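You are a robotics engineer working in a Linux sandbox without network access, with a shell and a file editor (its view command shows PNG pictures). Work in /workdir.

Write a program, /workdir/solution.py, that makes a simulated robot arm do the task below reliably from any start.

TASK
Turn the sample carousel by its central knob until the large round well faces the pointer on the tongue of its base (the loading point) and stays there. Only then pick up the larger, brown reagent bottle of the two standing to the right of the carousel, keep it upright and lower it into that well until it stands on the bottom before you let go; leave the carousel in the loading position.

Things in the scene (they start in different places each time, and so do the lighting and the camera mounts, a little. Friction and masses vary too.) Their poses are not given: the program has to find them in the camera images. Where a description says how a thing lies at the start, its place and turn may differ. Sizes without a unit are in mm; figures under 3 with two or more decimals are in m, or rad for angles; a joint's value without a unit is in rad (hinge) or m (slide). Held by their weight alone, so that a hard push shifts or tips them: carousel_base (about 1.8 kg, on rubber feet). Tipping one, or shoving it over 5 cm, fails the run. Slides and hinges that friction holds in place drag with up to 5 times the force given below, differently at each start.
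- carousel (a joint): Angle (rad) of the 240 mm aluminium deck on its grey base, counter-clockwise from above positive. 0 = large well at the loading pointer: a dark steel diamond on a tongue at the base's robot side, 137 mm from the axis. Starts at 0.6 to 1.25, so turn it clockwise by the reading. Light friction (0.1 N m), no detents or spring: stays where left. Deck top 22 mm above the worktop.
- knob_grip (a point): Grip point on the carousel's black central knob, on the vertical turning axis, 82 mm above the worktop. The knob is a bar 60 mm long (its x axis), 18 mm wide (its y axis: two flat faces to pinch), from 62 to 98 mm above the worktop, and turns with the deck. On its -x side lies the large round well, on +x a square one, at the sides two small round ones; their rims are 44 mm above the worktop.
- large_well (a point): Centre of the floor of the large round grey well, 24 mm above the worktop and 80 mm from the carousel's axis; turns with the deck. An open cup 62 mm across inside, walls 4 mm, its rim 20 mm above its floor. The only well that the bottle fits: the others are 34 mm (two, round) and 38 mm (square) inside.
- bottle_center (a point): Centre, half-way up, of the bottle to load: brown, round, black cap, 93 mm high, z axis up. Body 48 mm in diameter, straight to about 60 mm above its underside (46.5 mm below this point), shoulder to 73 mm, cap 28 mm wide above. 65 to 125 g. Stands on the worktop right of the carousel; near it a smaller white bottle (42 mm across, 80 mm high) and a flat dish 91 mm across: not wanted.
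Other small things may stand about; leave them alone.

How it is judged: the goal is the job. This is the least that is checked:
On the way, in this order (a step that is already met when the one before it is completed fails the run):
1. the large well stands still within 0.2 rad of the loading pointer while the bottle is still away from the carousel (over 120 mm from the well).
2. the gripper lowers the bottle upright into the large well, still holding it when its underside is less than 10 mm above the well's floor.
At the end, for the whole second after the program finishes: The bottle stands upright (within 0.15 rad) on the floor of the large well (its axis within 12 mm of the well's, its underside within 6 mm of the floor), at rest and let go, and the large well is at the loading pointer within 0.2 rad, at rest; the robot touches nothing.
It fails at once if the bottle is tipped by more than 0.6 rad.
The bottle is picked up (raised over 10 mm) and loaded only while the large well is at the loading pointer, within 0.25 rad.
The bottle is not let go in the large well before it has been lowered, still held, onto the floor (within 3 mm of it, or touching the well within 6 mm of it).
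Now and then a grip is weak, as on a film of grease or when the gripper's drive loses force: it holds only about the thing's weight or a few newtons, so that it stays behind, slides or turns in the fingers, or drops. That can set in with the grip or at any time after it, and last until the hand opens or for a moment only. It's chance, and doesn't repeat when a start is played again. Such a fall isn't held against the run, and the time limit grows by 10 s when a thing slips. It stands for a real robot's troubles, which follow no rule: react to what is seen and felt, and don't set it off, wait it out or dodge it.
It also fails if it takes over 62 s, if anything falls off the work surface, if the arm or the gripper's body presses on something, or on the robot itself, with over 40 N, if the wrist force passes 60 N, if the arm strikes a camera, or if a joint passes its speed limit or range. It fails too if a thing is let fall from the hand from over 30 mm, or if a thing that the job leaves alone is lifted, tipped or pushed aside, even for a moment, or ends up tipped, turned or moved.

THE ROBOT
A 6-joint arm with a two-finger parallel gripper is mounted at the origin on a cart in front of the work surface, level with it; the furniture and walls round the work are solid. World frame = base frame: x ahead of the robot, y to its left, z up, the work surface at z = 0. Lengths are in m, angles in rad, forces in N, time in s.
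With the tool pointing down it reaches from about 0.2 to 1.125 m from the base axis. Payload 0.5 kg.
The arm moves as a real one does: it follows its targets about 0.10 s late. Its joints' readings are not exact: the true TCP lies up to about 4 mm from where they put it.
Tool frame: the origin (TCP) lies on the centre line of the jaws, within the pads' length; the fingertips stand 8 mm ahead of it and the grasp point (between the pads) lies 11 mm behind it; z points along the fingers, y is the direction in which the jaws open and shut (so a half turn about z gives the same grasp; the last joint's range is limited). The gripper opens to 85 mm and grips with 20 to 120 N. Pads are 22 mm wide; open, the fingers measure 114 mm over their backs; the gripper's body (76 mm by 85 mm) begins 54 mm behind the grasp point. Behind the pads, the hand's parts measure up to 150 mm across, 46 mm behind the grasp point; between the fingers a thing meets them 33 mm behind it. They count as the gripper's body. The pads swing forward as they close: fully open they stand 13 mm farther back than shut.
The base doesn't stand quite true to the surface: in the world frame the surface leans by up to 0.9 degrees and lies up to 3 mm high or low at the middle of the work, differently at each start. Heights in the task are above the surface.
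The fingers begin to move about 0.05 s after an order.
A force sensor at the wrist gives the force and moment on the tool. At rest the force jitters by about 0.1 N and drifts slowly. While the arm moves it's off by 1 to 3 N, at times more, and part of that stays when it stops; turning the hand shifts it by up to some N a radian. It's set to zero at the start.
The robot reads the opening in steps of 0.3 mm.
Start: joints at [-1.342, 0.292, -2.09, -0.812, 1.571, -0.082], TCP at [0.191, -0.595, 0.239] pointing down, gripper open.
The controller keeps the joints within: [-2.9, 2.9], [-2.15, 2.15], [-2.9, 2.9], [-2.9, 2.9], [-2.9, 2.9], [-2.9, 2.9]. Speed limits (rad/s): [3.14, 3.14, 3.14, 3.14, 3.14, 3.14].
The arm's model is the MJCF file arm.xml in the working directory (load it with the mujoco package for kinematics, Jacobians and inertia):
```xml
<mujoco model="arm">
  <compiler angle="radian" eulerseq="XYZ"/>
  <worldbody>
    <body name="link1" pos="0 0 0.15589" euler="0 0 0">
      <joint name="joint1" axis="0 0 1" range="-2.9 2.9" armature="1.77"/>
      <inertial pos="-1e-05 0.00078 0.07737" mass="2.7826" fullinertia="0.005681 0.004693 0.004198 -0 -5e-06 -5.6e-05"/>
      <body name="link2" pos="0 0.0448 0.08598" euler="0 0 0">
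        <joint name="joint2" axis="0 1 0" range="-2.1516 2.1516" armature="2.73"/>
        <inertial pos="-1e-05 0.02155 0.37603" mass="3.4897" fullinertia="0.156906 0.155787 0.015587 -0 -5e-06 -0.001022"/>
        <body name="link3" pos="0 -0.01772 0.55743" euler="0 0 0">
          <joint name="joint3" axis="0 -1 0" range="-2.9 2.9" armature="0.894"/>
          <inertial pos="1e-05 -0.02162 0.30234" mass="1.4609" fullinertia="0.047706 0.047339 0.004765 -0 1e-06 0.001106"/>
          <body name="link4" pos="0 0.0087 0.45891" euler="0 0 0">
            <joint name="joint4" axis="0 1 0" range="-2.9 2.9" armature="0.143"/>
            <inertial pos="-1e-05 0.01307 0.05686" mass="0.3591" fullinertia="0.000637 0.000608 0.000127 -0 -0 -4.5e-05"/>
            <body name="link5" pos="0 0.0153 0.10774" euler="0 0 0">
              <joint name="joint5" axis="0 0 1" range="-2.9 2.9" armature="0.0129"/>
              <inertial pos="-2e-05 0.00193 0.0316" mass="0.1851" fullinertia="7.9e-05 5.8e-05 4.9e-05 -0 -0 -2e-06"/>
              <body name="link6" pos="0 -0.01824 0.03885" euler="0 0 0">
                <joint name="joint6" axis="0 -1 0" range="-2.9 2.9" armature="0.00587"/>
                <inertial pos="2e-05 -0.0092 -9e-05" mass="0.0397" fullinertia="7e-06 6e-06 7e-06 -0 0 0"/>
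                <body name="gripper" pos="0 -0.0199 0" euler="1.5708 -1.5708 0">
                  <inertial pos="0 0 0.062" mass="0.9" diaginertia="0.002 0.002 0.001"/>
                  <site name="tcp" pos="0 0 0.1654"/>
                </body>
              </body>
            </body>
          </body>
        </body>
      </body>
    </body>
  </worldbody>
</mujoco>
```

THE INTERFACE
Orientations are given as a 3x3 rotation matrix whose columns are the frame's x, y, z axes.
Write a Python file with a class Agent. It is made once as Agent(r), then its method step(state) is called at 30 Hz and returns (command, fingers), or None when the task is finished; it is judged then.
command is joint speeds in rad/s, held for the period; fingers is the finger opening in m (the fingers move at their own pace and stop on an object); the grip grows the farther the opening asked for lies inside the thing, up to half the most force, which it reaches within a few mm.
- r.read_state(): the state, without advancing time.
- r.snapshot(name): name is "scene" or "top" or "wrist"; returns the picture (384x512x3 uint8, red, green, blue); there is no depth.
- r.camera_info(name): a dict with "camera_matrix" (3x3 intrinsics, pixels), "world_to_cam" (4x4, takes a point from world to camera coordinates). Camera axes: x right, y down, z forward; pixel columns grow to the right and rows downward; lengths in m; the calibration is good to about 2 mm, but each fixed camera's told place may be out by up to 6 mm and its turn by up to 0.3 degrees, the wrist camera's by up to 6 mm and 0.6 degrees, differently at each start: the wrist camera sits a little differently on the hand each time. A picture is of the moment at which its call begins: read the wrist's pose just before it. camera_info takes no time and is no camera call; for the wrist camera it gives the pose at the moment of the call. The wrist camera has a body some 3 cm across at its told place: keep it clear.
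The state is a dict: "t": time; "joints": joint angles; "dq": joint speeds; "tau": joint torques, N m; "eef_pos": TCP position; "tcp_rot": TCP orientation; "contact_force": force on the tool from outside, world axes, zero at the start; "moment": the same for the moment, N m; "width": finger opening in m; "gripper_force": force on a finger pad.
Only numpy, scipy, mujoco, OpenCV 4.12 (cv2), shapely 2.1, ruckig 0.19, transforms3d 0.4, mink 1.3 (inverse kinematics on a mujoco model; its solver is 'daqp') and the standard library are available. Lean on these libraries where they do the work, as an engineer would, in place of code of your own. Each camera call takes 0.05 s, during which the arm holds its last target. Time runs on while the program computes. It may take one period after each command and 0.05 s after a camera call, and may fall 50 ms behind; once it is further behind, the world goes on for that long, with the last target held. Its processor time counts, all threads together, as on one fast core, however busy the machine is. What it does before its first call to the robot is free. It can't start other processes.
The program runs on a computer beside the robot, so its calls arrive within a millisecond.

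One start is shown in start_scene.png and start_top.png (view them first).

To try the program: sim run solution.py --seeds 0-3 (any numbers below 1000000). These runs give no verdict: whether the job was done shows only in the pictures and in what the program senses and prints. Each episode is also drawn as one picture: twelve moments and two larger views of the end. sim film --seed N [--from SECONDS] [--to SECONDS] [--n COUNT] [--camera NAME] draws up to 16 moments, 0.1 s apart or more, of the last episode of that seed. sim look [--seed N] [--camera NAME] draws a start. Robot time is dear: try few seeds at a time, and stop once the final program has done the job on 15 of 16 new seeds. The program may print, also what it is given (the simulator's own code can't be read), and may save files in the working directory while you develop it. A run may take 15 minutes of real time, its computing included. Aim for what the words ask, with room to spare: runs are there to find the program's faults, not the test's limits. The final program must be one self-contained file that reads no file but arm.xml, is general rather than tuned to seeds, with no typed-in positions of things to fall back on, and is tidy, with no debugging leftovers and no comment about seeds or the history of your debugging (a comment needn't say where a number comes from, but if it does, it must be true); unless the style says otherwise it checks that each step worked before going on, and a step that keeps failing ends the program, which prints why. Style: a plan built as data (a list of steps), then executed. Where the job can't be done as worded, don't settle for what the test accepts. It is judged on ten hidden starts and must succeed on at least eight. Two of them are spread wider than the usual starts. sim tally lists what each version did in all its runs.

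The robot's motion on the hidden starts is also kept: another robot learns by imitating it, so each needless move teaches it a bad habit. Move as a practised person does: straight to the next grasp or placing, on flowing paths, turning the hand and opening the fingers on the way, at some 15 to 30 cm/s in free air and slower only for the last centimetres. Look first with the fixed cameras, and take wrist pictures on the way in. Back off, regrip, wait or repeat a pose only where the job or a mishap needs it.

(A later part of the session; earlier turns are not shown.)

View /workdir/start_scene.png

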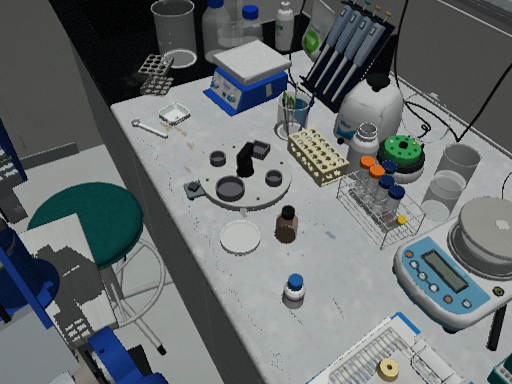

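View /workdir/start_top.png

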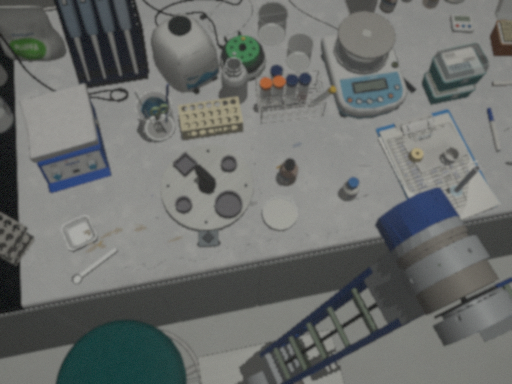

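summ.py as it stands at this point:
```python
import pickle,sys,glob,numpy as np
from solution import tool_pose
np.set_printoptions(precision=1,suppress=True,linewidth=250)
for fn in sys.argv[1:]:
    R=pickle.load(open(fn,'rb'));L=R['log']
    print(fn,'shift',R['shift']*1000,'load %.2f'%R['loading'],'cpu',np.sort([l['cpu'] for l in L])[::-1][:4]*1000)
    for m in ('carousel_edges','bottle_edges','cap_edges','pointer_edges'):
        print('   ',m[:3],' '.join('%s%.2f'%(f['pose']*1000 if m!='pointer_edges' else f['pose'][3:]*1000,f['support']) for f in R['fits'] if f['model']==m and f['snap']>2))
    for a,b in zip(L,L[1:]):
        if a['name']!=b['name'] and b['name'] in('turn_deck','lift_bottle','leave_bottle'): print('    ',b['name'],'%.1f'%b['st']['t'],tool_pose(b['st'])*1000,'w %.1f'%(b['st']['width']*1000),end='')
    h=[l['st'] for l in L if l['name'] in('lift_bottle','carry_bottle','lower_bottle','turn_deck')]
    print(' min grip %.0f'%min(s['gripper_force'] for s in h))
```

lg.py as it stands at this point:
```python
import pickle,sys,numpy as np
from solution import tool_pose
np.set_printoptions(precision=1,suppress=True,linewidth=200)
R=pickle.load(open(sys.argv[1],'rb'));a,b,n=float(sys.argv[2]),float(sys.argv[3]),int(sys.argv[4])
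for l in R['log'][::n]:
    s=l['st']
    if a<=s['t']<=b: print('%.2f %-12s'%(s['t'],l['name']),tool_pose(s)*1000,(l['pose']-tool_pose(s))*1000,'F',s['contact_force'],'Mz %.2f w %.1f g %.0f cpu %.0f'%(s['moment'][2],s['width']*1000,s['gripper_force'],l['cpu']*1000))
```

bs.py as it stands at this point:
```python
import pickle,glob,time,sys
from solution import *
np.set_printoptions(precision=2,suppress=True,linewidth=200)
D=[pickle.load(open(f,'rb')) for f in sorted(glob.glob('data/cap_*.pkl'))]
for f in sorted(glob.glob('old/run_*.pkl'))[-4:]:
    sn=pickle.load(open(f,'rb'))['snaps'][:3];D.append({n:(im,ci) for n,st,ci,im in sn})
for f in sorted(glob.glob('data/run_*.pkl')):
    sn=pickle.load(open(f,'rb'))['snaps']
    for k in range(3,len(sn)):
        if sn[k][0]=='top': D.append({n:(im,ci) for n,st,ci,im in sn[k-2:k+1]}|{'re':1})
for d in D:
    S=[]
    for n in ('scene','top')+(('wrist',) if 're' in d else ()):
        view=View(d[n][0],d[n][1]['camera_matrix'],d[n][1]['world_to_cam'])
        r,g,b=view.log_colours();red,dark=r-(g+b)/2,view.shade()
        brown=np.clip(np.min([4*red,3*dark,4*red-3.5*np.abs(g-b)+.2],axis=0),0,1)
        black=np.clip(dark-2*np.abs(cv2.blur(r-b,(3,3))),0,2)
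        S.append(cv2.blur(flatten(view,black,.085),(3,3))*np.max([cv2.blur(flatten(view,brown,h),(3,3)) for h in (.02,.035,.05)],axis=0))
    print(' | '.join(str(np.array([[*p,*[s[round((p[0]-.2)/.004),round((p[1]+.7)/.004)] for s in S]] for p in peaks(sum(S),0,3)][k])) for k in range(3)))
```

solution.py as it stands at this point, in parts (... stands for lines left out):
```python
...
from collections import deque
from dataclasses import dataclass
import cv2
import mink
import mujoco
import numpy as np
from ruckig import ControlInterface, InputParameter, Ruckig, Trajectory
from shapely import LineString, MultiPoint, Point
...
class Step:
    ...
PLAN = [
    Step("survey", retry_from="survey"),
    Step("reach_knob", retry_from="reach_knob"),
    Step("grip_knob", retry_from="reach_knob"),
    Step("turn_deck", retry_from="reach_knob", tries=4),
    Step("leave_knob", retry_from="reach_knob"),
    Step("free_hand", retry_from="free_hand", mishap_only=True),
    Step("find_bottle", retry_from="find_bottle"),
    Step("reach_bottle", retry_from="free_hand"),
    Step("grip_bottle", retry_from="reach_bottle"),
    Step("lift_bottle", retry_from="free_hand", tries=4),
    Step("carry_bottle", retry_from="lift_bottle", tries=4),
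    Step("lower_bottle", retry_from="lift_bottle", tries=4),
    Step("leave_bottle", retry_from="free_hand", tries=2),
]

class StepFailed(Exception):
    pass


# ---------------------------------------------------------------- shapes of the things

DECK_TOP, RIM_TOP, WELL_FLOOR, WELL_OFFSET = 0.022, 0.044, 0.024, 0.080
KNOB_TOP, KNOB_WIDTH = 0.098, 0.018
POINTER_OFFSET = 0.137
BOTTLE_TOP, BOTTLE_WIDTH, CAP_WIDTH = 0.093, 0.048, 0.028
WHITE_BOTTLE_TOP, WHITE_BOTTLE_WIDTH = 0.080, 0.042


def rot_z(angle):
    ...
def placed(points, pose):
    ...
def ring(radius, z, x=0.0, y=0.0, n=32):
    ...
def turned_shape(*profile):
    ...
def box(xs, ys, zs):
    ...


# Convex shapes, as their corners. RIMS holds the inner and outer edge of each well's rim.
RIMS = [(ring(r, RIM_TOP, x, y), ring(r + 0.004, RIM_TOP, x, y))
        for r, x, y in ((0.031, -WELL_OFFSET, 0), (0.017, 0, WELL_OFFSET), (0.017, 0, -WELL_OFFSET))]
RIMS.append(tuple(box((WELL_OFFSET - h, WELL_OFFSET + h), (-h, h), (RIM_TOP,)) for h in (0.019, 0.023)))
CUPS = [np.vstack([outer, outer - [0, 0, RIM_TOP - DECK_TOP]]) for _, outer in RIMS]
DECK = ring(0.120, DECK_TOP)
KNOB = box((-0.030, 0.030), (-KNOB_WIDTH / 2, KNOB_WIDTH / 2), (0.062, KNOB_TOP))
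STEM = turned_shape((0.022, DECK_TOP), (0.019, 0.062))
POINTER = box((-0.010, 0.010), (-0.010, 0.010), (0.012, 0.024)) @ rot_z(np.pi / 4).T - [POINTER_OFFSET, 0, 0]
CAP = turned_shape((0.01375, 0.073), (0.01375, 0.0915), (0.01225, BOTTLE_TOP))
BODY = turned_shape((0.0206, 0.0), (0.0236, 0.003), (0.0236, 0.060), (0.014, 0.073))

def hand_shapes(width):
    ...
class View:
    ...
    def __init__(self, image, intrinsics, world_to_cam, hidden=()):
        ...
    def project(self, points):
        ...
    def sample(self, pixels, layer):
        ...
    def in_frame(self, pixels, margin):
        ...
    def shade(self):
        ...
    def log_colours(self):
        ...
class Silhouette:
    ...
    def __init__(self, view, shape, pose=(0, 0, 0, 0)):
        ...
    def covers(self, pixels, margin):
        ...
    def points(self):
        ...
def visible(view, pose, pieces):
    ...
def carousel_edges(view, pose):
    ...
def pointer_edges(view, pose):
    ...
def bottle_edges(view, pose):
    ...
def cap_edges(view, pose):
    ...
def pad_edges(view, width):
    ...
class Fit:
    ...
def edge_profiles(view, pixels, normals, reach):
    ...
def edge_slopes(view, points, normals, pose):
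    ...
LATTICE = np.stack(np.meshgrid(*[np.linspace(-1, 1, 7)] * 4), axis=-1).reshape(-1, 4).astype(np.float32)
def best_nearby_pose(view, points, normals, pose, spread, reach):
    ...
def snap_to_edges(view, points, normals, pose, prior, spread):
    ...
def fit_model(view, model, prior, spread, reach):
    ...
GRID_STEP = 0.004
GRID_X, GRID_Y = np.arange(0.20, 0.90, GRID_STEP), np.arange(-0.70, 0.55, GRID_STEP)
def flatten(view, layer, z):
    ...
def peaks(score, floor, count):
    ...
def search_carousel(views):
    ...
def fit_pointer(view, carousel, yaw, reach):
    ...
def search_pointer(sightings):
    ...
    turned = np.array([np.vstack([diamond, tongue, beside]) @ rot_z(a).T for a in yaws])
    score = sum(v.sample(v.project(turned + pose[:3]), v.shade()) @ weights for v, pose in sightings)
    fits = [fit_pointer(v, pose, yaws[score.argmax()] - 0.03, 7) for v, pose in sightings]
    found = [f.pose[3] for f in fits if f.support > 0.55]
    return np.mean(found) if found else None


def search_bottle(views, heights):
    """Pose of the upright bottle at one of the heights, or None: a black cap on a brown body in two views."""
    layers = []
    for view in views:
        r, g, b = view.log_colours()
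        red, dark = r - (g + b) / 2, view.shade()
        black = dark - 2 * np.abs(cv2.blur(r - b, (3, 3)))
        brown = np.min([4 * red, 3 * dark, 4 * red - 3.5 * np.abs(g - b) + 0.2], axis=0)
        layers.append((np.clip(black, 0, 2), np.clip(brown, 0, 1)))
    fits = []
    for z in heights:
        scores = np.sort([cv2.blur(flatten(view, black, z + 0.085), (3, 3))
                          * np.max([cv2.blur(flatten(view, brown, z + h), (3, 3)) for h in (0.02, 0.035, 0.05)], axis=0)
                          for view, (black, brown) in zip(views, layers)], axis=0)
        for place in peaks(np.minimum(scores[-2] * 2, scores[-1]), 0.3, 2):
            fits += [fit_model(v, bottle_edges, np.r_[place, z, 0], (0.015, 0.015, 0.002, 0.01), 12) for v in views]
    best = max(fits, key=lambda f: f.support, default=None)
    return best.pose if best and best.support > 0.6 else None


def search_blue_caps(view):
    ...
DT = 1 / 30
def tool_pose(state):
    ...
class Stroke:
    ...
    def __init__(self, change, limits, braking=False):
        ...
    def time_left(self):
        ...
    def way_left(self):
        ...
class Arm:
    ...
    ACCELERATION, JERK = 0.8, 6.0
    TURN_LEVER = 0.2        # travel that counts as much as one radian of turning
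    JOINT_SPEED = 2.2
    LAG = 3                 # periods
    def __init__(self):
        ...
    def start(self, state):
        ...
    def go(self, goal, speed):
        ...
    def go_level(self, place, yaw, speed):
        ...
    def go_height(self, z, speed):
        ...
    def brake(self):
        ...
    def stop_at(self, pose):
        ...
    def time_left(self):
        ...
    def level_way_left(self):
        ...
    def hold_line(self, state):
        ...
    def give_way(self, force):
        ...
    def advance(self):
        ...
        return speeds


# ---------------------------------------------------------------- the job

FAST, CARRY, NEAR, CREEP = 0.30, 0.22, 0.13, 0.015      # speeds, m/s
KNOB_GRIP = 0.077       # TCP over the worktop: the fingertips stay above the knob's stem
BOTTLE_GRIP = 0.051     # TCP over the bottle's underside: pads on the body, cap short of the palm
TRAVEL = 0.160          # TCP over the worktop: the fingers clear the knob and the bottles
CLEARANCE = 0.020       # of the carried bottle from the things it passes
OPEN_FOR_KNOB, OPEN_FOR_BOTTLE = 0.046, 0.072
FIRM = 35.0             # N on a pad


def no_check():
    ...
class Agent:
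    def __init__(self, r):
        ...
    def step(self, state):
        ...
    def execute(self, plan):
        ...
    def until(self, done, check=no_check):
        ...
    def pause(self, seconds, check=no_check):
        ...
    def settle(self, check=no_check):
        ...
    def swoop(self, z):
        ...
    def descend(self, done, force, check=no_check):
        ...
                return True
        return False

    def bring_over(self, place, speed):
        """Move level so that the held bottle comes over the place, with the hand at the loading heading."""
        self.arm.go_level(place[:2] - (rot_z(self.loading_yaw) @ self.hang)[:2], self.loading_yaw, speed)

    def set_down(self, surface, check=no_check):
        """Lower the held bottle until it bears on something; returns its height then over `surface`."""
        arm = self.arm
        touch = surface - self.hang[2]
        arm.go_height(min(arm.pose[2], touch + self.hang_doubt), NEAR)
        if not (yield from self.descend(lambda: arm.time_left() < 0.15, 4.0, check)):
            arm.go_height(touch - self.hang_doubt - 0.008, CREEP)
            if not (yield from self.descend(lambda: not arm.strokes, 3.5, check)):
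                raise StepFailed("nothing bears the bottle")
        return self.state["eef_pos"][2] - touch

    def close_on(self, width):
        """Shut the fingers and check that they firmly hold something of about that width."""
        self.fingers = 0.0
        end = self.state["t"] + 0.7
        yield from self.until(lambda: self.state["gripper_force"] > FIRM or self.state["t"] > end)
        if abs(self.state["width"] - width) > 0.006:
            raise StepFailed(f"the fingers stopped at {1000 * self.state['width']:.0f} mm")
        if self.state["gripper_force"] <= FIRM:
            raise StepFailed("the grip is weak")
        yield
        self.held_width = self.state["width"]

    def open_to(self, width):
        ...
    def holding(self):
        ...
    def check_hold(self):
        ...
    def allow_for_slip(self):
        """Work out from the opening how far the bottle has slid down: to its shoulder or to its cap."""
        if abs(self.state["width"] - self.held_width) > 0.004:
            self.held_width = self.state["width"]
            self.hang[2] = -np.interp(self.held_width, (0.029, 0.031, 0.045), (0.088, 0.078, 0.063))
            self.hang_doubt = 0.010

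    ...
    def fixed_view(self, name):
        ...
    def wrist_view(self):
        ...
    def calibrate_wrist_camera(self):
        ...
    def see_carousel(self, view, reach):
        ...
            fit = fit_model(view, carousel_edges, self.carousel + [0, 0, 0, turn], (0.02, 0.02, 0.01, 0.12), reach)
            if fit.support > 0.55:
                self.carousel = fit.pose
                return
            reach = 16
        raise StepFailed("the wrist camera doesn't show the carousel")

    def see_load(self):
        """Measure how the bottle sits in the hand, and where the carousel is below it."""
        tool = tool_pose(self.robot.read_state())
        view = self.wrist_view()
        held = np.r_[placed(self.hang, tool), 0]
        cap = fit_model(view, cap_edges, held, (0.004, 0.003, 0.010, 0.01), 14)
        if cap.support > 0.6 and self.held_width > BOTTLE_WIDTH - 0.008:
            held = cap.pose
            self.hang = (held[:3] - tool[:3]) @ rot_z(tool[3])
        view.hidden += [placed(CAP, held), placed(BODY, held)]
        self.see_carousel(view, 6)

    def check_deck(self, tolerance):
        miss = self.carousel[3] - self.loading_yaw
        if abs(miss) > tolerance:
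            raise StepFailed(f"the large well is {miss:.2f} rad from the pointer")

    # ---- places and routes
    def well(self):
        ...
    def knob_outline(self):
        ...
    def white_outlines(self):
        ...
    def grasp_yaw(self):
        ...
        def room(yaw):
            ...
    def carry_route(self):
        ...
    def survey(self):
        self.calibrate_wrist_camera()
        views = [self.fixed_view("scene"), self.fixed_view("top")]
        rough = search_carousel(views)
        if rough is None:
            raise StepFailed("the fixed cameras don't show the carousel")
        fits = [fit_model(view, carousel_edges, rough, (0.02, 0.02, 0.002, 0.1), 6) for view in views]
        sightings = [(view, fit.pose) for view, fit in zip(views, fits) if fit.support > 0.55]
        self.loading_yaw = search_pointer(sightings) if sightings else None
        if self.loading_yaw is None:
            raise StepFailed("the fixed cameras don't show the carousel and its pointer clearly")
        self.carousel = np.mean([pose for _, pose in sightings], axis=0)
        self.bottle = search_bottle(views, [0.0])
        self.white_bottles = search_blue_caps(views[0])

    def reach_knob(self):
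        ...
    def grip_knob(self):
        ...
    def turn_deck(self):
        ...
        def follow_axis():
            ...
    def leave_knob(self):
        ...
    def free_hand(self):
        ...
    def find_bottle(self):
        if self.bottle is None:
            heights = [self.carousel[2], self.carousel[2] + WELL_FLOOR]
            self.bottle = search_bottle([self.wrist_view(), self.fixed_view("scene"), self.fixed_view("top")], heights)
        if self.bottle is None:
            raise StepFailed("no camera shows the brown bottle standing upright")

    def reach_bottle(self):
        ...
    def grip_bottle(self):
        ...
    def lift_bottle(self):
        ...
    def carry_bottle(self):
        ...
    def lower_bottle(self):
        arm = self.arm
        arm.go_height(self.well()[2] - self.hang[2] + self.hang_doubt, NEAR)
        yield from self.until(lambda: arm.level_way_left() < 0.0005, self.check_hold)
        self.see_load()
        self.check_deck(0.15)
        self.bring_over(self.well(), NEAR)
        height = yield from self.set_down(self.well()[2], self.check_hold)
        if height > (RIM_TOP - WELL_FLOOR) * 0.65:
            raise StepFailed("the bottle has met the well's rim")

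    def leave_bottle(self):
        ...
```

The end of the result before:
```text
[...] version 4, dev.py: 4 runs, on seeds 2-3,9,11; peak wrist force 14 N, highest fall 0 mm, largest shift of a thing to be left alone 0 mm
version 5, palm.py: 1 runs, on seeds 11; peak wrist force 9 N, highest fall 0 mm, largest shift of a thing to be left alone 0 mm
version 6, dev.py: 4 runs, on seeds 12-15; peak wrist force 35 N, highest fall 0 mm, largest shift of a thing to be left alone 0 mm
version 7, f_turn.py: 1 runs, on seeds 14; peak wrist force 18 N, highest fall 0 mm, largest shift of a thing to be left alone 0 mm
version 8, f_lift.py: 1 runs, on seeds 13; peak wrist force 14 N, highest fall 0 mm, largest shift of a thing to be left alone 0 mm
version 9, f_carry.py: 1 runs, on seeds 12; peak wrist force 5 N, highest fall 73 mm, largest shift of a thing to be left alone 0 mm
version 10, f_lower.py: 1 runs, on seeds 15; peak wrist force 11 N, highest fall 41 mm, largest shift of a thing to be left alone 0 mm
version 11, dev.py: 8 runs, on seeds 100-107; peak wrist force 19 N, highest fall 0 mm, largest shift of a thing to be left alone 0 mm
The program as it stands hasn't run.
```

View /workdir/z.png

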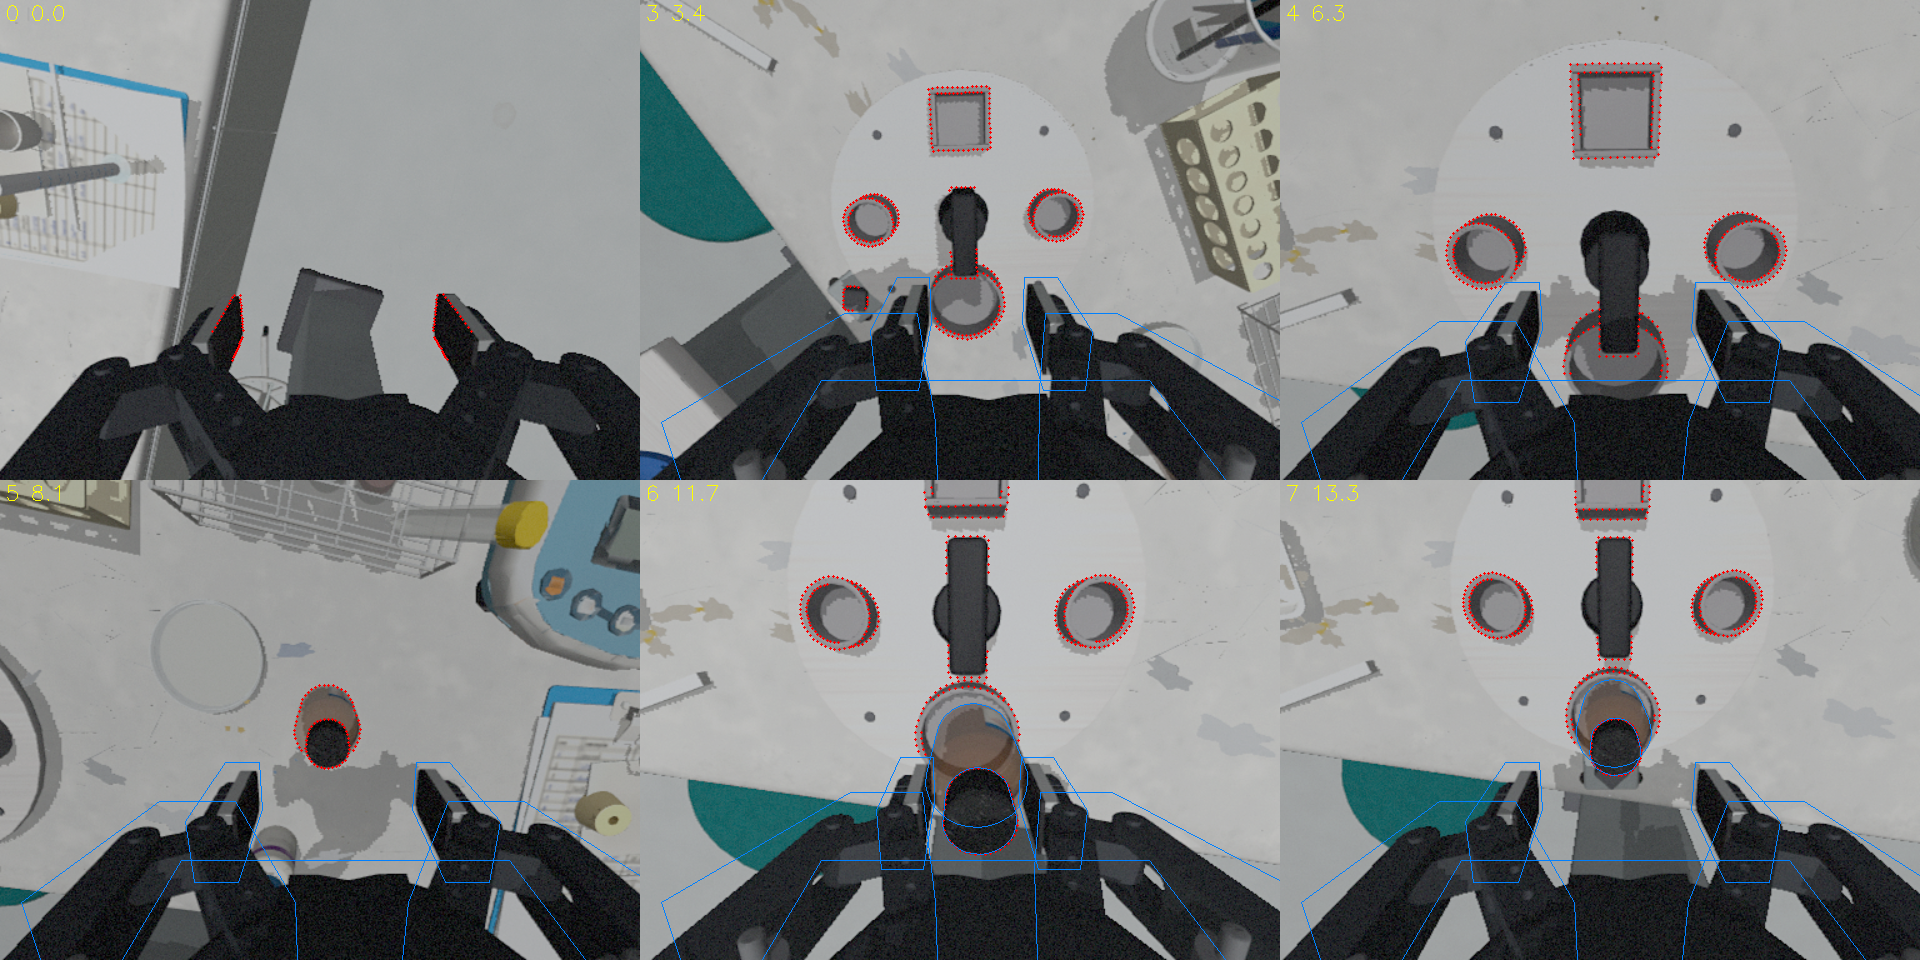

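```bash
cd /workdir; python - <<'E'
s=open('solution.py').read()
def rep(a,b):
    global s
    assert s.count(a)==1,a
    s=s.replace(a,b)
def between(a,b,new):
    global s
    i=s.index(a);j=s.index(b,i);s=s[:i]+new+s[j:]
rep('''def search_bottle(views, heights):
    """Pose of the upright bottle at one of the heights, or None: a black cap on a brown body in two views."""''','''def search_bottle(views, carousel):
    """Pose of the upright bottle, beside or on the deck, or None: a black cap on a brown body in two views."""''')
rep('''    fits = []
    for z in heights:
''','''    on_deck = np.hypot(GRID_X[:, None] - carousel[0], GRID_Y - carousel[1]) < DECK_RADIUS
    fits = []
    for z, region in ((carousel[2], ~on_deck), (carousel[2] + WELL_FLOOR, on_deck)):
''')
rep("peaks(np.minimum(scores[-2] * 2, scores[-1]), 0.3, 2)","peaks(region * np.minimum(scores[-2] * 2, scores[-1]), 0.3, 2)")
rep("DECK_TOP, RIM_TOP, WELL_FLOOR, WELL_OFFSET = 0.022, 0.044, 0.024, 0.080","DECK_TOP, DECK_RADIUS = 0.022, 0.120\nRIM_TOP, WELL_FLOOR, WELL_OFFSET = 0.044, 0.024, 0.080")
rep("ring(0.120, DECK_TOP)","ring(DECK_RADIUS, DECK_TOP)")
rep("search_bottle(views, [0.0])","search_bottle(views, self.carousel)")
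between("            heights = [self.carousel[2]","        if self.bottle is None:\n            raise",'''            views = [self.wrist_view(), self.fixed_view("scene"), self.fixed_view("top")]
            self.bottle = search_bottle(views, self.carousel)
''')
between("    def see_load","    def check_deck",'''    def see_load(self):
        """Measure how a bottle held by its body sits in the hand; returns the view, with the bottle blocking it."""
        tool = tool_pose(self.robot.read_state())
        view = self.wrist_view()
        held = np.r_[placed(self.hang, tool), 0]
        cap = fit_model(view, cap_edges, held, (0.005, 0.003, 0.018, 0.01), 20)
        if cap.support > 0.6 and self.held_width > BOTTLE_WIDTH - 0.008:
            held = cap.pose
            self.hang = (held[:3] - tool[:3]) @ rot_z(tool[3])
        view.hidden += [placed(CAP, held), placed(BODY, held)]
        return view

''')
rep("        self.see_load()\n","        self.see_carousel(self.see_load(), 6)\n")
between("    def set_down","    def close_on",'''    def set_down(self, surface, check=no_check):
        """Lower the held bottle until it bears on something; returns its height then over `surface`."""
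        arm = self.arm
        touch = surface - self.hang[2]
        arm.go_height(min(arm.pose[2], touch + self.hang_doubt), NEAR)
        if not (yield from self.descend(lambda: arm.time_left() < 0.15, 4.0, check)):
            arm.go_height(touch - self.hang_doubt - 0.004, CREEP)
            if not (yield from self.descend(lambda: not arm.strokes, 3.0, check)):
                self.see_load()     # a weak grip gives no force: it slides down a bottle that already stands
                if self.state["eef_pos"][2] + self.hang[2] < surface - 0.004:
                    raise StepFailed("nothing bears the bottle")
        return self.state["eef_pos"][2] + self.hang[2] - surface

''')
rep("(0.088, 0.078, 0.063)","(0.085, 0.076, 0.063)")
open('solution.py','w').write(s)
E
mv data/run_* old/; cat solution.py devtail.py > dev.py; sed 's/^BOTTLE_GRIP = 0.051/BOTTLE_GRIP = 0.036/' dev.py > palm.py; sim run palm.py --seeds 103; python summ.py data/run_*; python lg.py data/run_* 7.9 8.9 1 | cut -c1-125
cat > capt.py <<'E'
import pickle,glob,numpy as np
from solution import *
np.set_printoptions(precision=1,suppress=True,linewidth=250)
for fn in sorted(glob.glob('old/run_*.pkl'))[-17:]:
    R=pickle.load(open(fn,'rb'));c=[f for f in R['fits'] if f.get('model')=='cap_edges']
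    if not c: continue
    f=c[0];v=View(f['image'],np.eye(3),f['P'],f['hidden'][:5])
    print(*[(fit_model(v,cap_edges,f['pose']+d,(.005,.003,.018,.01),20).pose-f['pose'])[:3]*1000 for d in np.array([[0,0,.018,0],[0,0,.01,0],[.003,0,.014,0],[-.003,.001,.014,0],[0,0,-.008,0]])])
E
OPENBLAS_NUM_THREADS=1 python capt.py
```

```text
seed 103: ran (13.32 s, 0.05 s of it while the program computed)
  peaks (forces smoothed over 0.04 s; joint_speed as a share of its limit): {'wrist_N': 16.5, 'joint_speed': 0.33}
  printed:
    12.0 s: the bottle stands in the large well, at the loading point.
    data/run_1799225239450.pkl
seed 103 drawn, picture: /workdir/pics/film_36_103.png
1 run
data/run_1799225239450.pkl shift [-1.3  2.4 -0.4] load 0.26 cpu [204.3  63.9  61.8  56.1]
    car [ 522.8   -4.7   -5.  1410.7]0.93 [522.5  -4.   -4.5 260.9]0.95 [522.4  -3.8  -5.2 261.2]0.93 [522.1  -4.   -5.5 261. ]0.96
    bot [ 535.8 -208.5   -4.6   -0. ]0.95
    cap [447.7 -28.8  41.3  -0.1]1.00 [445.8 -24.7  19.1  -0. ]0.96
    poi [247.6]0.80
     turn_deck 4.0 [ 523.1   -4.3   73.6 1412.7] w 17.2     lift_bottle 8.6 [ 536.8 -208.    32.3  255.9] w 46.1     leave_bottle 11.0 [445.7 -23.9  77.2 256.8] w 44.0 min grip 1
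7.92 reach_bottle [ 536.  -212.    79.6  252.7] [ -0.2   3.6 -17.9   3.5] F [-2.2  2.7  0.6] Mz 0.00 w 72.1 g 0 cpu 0
7.95 reach_bottle [ 536.4 -211.7   75.3  252.7] [ -0.6   3.2 -17.9   3.5] F [-1.5  2.8  0.4] Mz 0.01 w 72.1 g 0 cpu 0
7.98 reach_bottle [ 536.7 -211.3   70.9  252.7] [ -0.8   2.9 -17.9   3.5] F [-1.5  2.9  0.2] Mz 0.02 w 72.1 g 0 cpu 1
8.02 reach_bottle [ 536.9 -211.1   66.6  252.7] [ -1.1   2.6 -17.9   3.5] F [-1.4  2.5  0.3] Mz 0.02 w 72.1 g 0 cpu 0
8.05 reach_bottle [ 537.1 -211.    62.2  252.7] [ -1.2   2.5 -17.8   3.5] F [-1.4  2.5  0.3] Mz 0.01 w 72.1 g 0 cpu 0
8.08 reach_bottle [ 537.1 -210.9   57.9  252.7] [ -1.2   2.5 -17.3   3.5] F [-2.4  2.4 -0.1] Mz 0.01 w 72.1 g 0 cpu 1
8.12 reach_bottle [ 537.1 -211.    53.6  252.8] [ -1.3   2.5 -16.4   3.5] F [-1.8  2.2 -0.5] Mz 0.00 w 72.1 g 0 cpu 0
8.15 reach_bottle [ 537.  -210.9   49.3  252.7] [ -1.2   2.5 -14.7   3.5] F [-1.8  2.6 -0.2] Mz 0.03 w 72.1 g 0 cpu 0
8.18 reach_bottle [ 536.9 -210.8   45.2  252.7] [ -1.1   2.4 -12.3   3.5] F [-2.   2.  -0.1] Mz -0.00 w 72.1 g 0 cpu 0
8.22 reach_bottle [ 536.6 -210.7   41.3  252.7] [-0.8  2.3 -9.3  3.5] F [-1.7  2.3 -0.3] Mz 0.01 w 72.1 g 0 cpu 1
8.25 reach_bottle [ 536.2 -210.5   37.9  252.7] [-0.4  2.1 -6.4  3.5] F [-1.7  2.2 -0.6] Mz 0.02 w 72.1 g 0 cpu 0
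8.28 grip_bottle  [ 535.9 -210.2   35.2  252.5] [-0.   1.7 -3.8  3.7] F [-1.9  2.2 -0.7] Mz 0.02 w 72.1 g 0 cpu 0
8.32 grip_bottle  [ 535.6 -209.8   33.3  252.8] [ 0.2  1.4 -1.9  3.4] F [-2.   2.5 -0.9] Mz 0.01 w 72.1 g 0 cpu 0
8.35 grip_bottle  [ 535.6 -209.5   32.3  253.2] [ 0.2  1.  -0.8  3. ] F [-1.8  2.3 -0.6] Mz 0.00 w 70.5 g 0 cpu 0
8.38 grip_bottle  [ 535.7 -209.1   31.8  253.6] [ 0.1  0.7 -0.4  2.6] F [-1.8  2.4 -0.5] Mz 0.00 w 66.2 g 0 cpu 0
8.42 grip_bottle  [ 535.9 -208.9   31.7  254.1] [-0.   0.4 -0.3  2.1] F [-1.8  2.4 -0.1] Mz 0.01 w 61.4 g 0 cpu 0
8.45 grip_bottle  [ 536.  -208.6   31.8  254.5] [-0.2  0.1 -0.4  1.7] F [-1.6  2.5  0.2] Mz 0.02 w 56.5 g 0 cpu 1
8.48 grip_bottle  [ 536.1 -208.3   31.9  254.9] [-0.3 -0.1 -0.4  1.3] F [-1.8  2.4  0.4] Mz 0.01 w 51.7 g 0 cpu 1
8.52 grip_bottle  [ 536.3 -208.2   32.   255.2] [-0.5 -0.3 -0.6  1. ] F [-8.2  6.2 20.6] Mz 0.01 w 46.6 g 30 cpu 0
8.55 grip_bottle  [ 536.8 -208.2   32.3  255.7] [-1.  -0.3 -0.8  0.5] F [-3.5  3.7 12.8] Mz 0.01 w 46.1 g 63 cpu 1
8.58 lift_bottle  [ 536.8 -208.    32.3  255.9] [-1.  -0.4 -0.8  0.3] F [-3.1  2.   5.3] Mz 0.01 w 46.1 g 62 cpu 3
8.62 lift_bottle  [ 536.8 -208.    32.3  256. ] [-1.  -0.4 -0.5  0.2] F [-2.   1.5  3.3] Mz 0.01 w 46.1 g 62 cpu 0
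8.65 lift_bottle  [ 536.8 -208.    32.3  256.1] [-1.  -0.4  0.1  0.2] F [-2.   1.4  3.5] Mz 0.01 w 46.1 g 62 cpu 0
8.68 lift_bottle  [ 536.8 -208.    32.3  256.1] [-1.  -0.4  1.5  0.1] F [-2.2  1.3  3.5] Mz 0.00 w 46.1 g 62 cpu 0
8.72 lift_bottle  [ 536.8 -208.    32.3  256.1] [-1.  -0.5  3.8  0.1] F [-2.1  1.9  3.7] Mz 0.00 w 46.1 g 62 cpu 0
8.75 lift_bottle  [ 536.8 -208.    32.3  256.1] [-1.  -0.5  6.9  0.1] F [-1.5  1.7  4.3] Mz -0.00 w 46.1 g 62 cpu 0
8.78 lift_bottle  [ 536.4 -207.7   32.1  256.2] [-0.6 -0.7 11.   0.1] F [-0.2  2.1  0.3] Mz 0.03 w 46.6 g 33 cpu 0
8.82 lift_bottle  [ 535.2 -207.1   32.1  256.2] [ 0.6 -1.3 15.9  0.1] F [-2.   3.6 -2.2] Mz 0.01 w 47.2 g 10 cpu 0
8.85 lift_bottle  [ 534.6 -206.9   33.4  256.2] [ 1.2 -1.6 20.1  0.1] F [-2.   2.4 -1.5] Mz 0.03 w 47.2 g 1 cpu 2
8.88 lift_bottle  [ 534.4 -206.8   36.2  256.2] [ 1.4 -1.7 23.2  0. ] F [-2.1  2.7 -1.5] Mz 0.01 w 46.9 g 2 cpu 0
[ 0.7 -0.2  1.3] [ 0.6 -0.1  1.1] [ 1.  -0.2  1.9] [ 0.2 -0.   0.4] [ 0.3 -0.1  0.5]
[ 0.2 -0.   0.3] [ 0.1 -0.   0.2] [ 0.3 -0.   0.5] [-0.2  0.  -0.3] [-0.1 -0.  -0.3]
[ 0.2 -0.   0.4] [ 0.1 -0.   0.3] [ 0.3 -0.1  0.6] [-0.  0.  0.] [ 0. -0.  0.]
[0.2 0.  0.3] [0.1 0.  0.2] [0.3 0.1 0.6] [-0.  0.  0.] [ 0.  0. -0.]
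[ 0.3 -0.1  0.6] [ 0.3 -0.1  0.5] [ 0.5 -0.2  0.9] [ 0.1 -0.   0.2] [ 0.1 -0.1  0.2]
[0.3 0.1 0.6] [0.2 0.1 0.4] [0.5 0.2 1.1] [0.  0.  0.1] [-0.  -0.  -0.1]
[ 0.4 -0.   0.9] [ 0.2 -0.   0.4] [ 0.6 -0.   1.1] [-0.1  0.  -0.1] [-0.  -0.  -0.1]
[ 0.5 -0.2  1. ] [ 0.4 -0.2  0.8] [ 0.9 -0.3  1.8] [ 0.2 -0.1  0.3] [ 0.2 -0.1  0.4]
[0.4 0.1 0.7] [0.3 0.1 0.5] [0.5 0.2 1. ] [0.1 0.1 0.3] [0.1 0.  0.1]
[ 0.4 -0.   1. ] [ 0.3 -0.   0.5] [ 0.9 -0.   1.9] [-0.  0.  0.] [ 0.   0.  -0.1]
[ 0.5 -0.2  1.1] [ 0.4 -0.1  0.9] [ 0.8 -0.2  1.6] [ 0.1 -0.   0.2] [ 0.2 -0.1  0.3]
[ 0.2 -0.1  0.4] [ 0.2 -0.1  0.3] [ 0.6 -0.2  1.1] [-0.1  0.  -0.1] [ 0. -0. -0.]
[0.1 0.  0.2] [0.1 0.  0.1] [0.3 0.  0.5] [-0.1  0.  -0.1] [-0.1 -0.  -0.1]
[0.6 0.1 1.1] [0.4 0.1 0.8] [1.  0.2 2.1] [0.2 0.1 0.5] [0.2 0.  0.3]
[-0.1 -0.  -0.1] [-0.1  0.  -0.2] [0.1 0.  0.1] [-0.2  0.  -0.4] [-0.2 -0.  -0.3]
[0.1 0.  0.2] [0.1 0.  0.1] [0.3 0.1 0.4] [-0.1  0.  -0.1] [-0.  -0.  -0.1]
```

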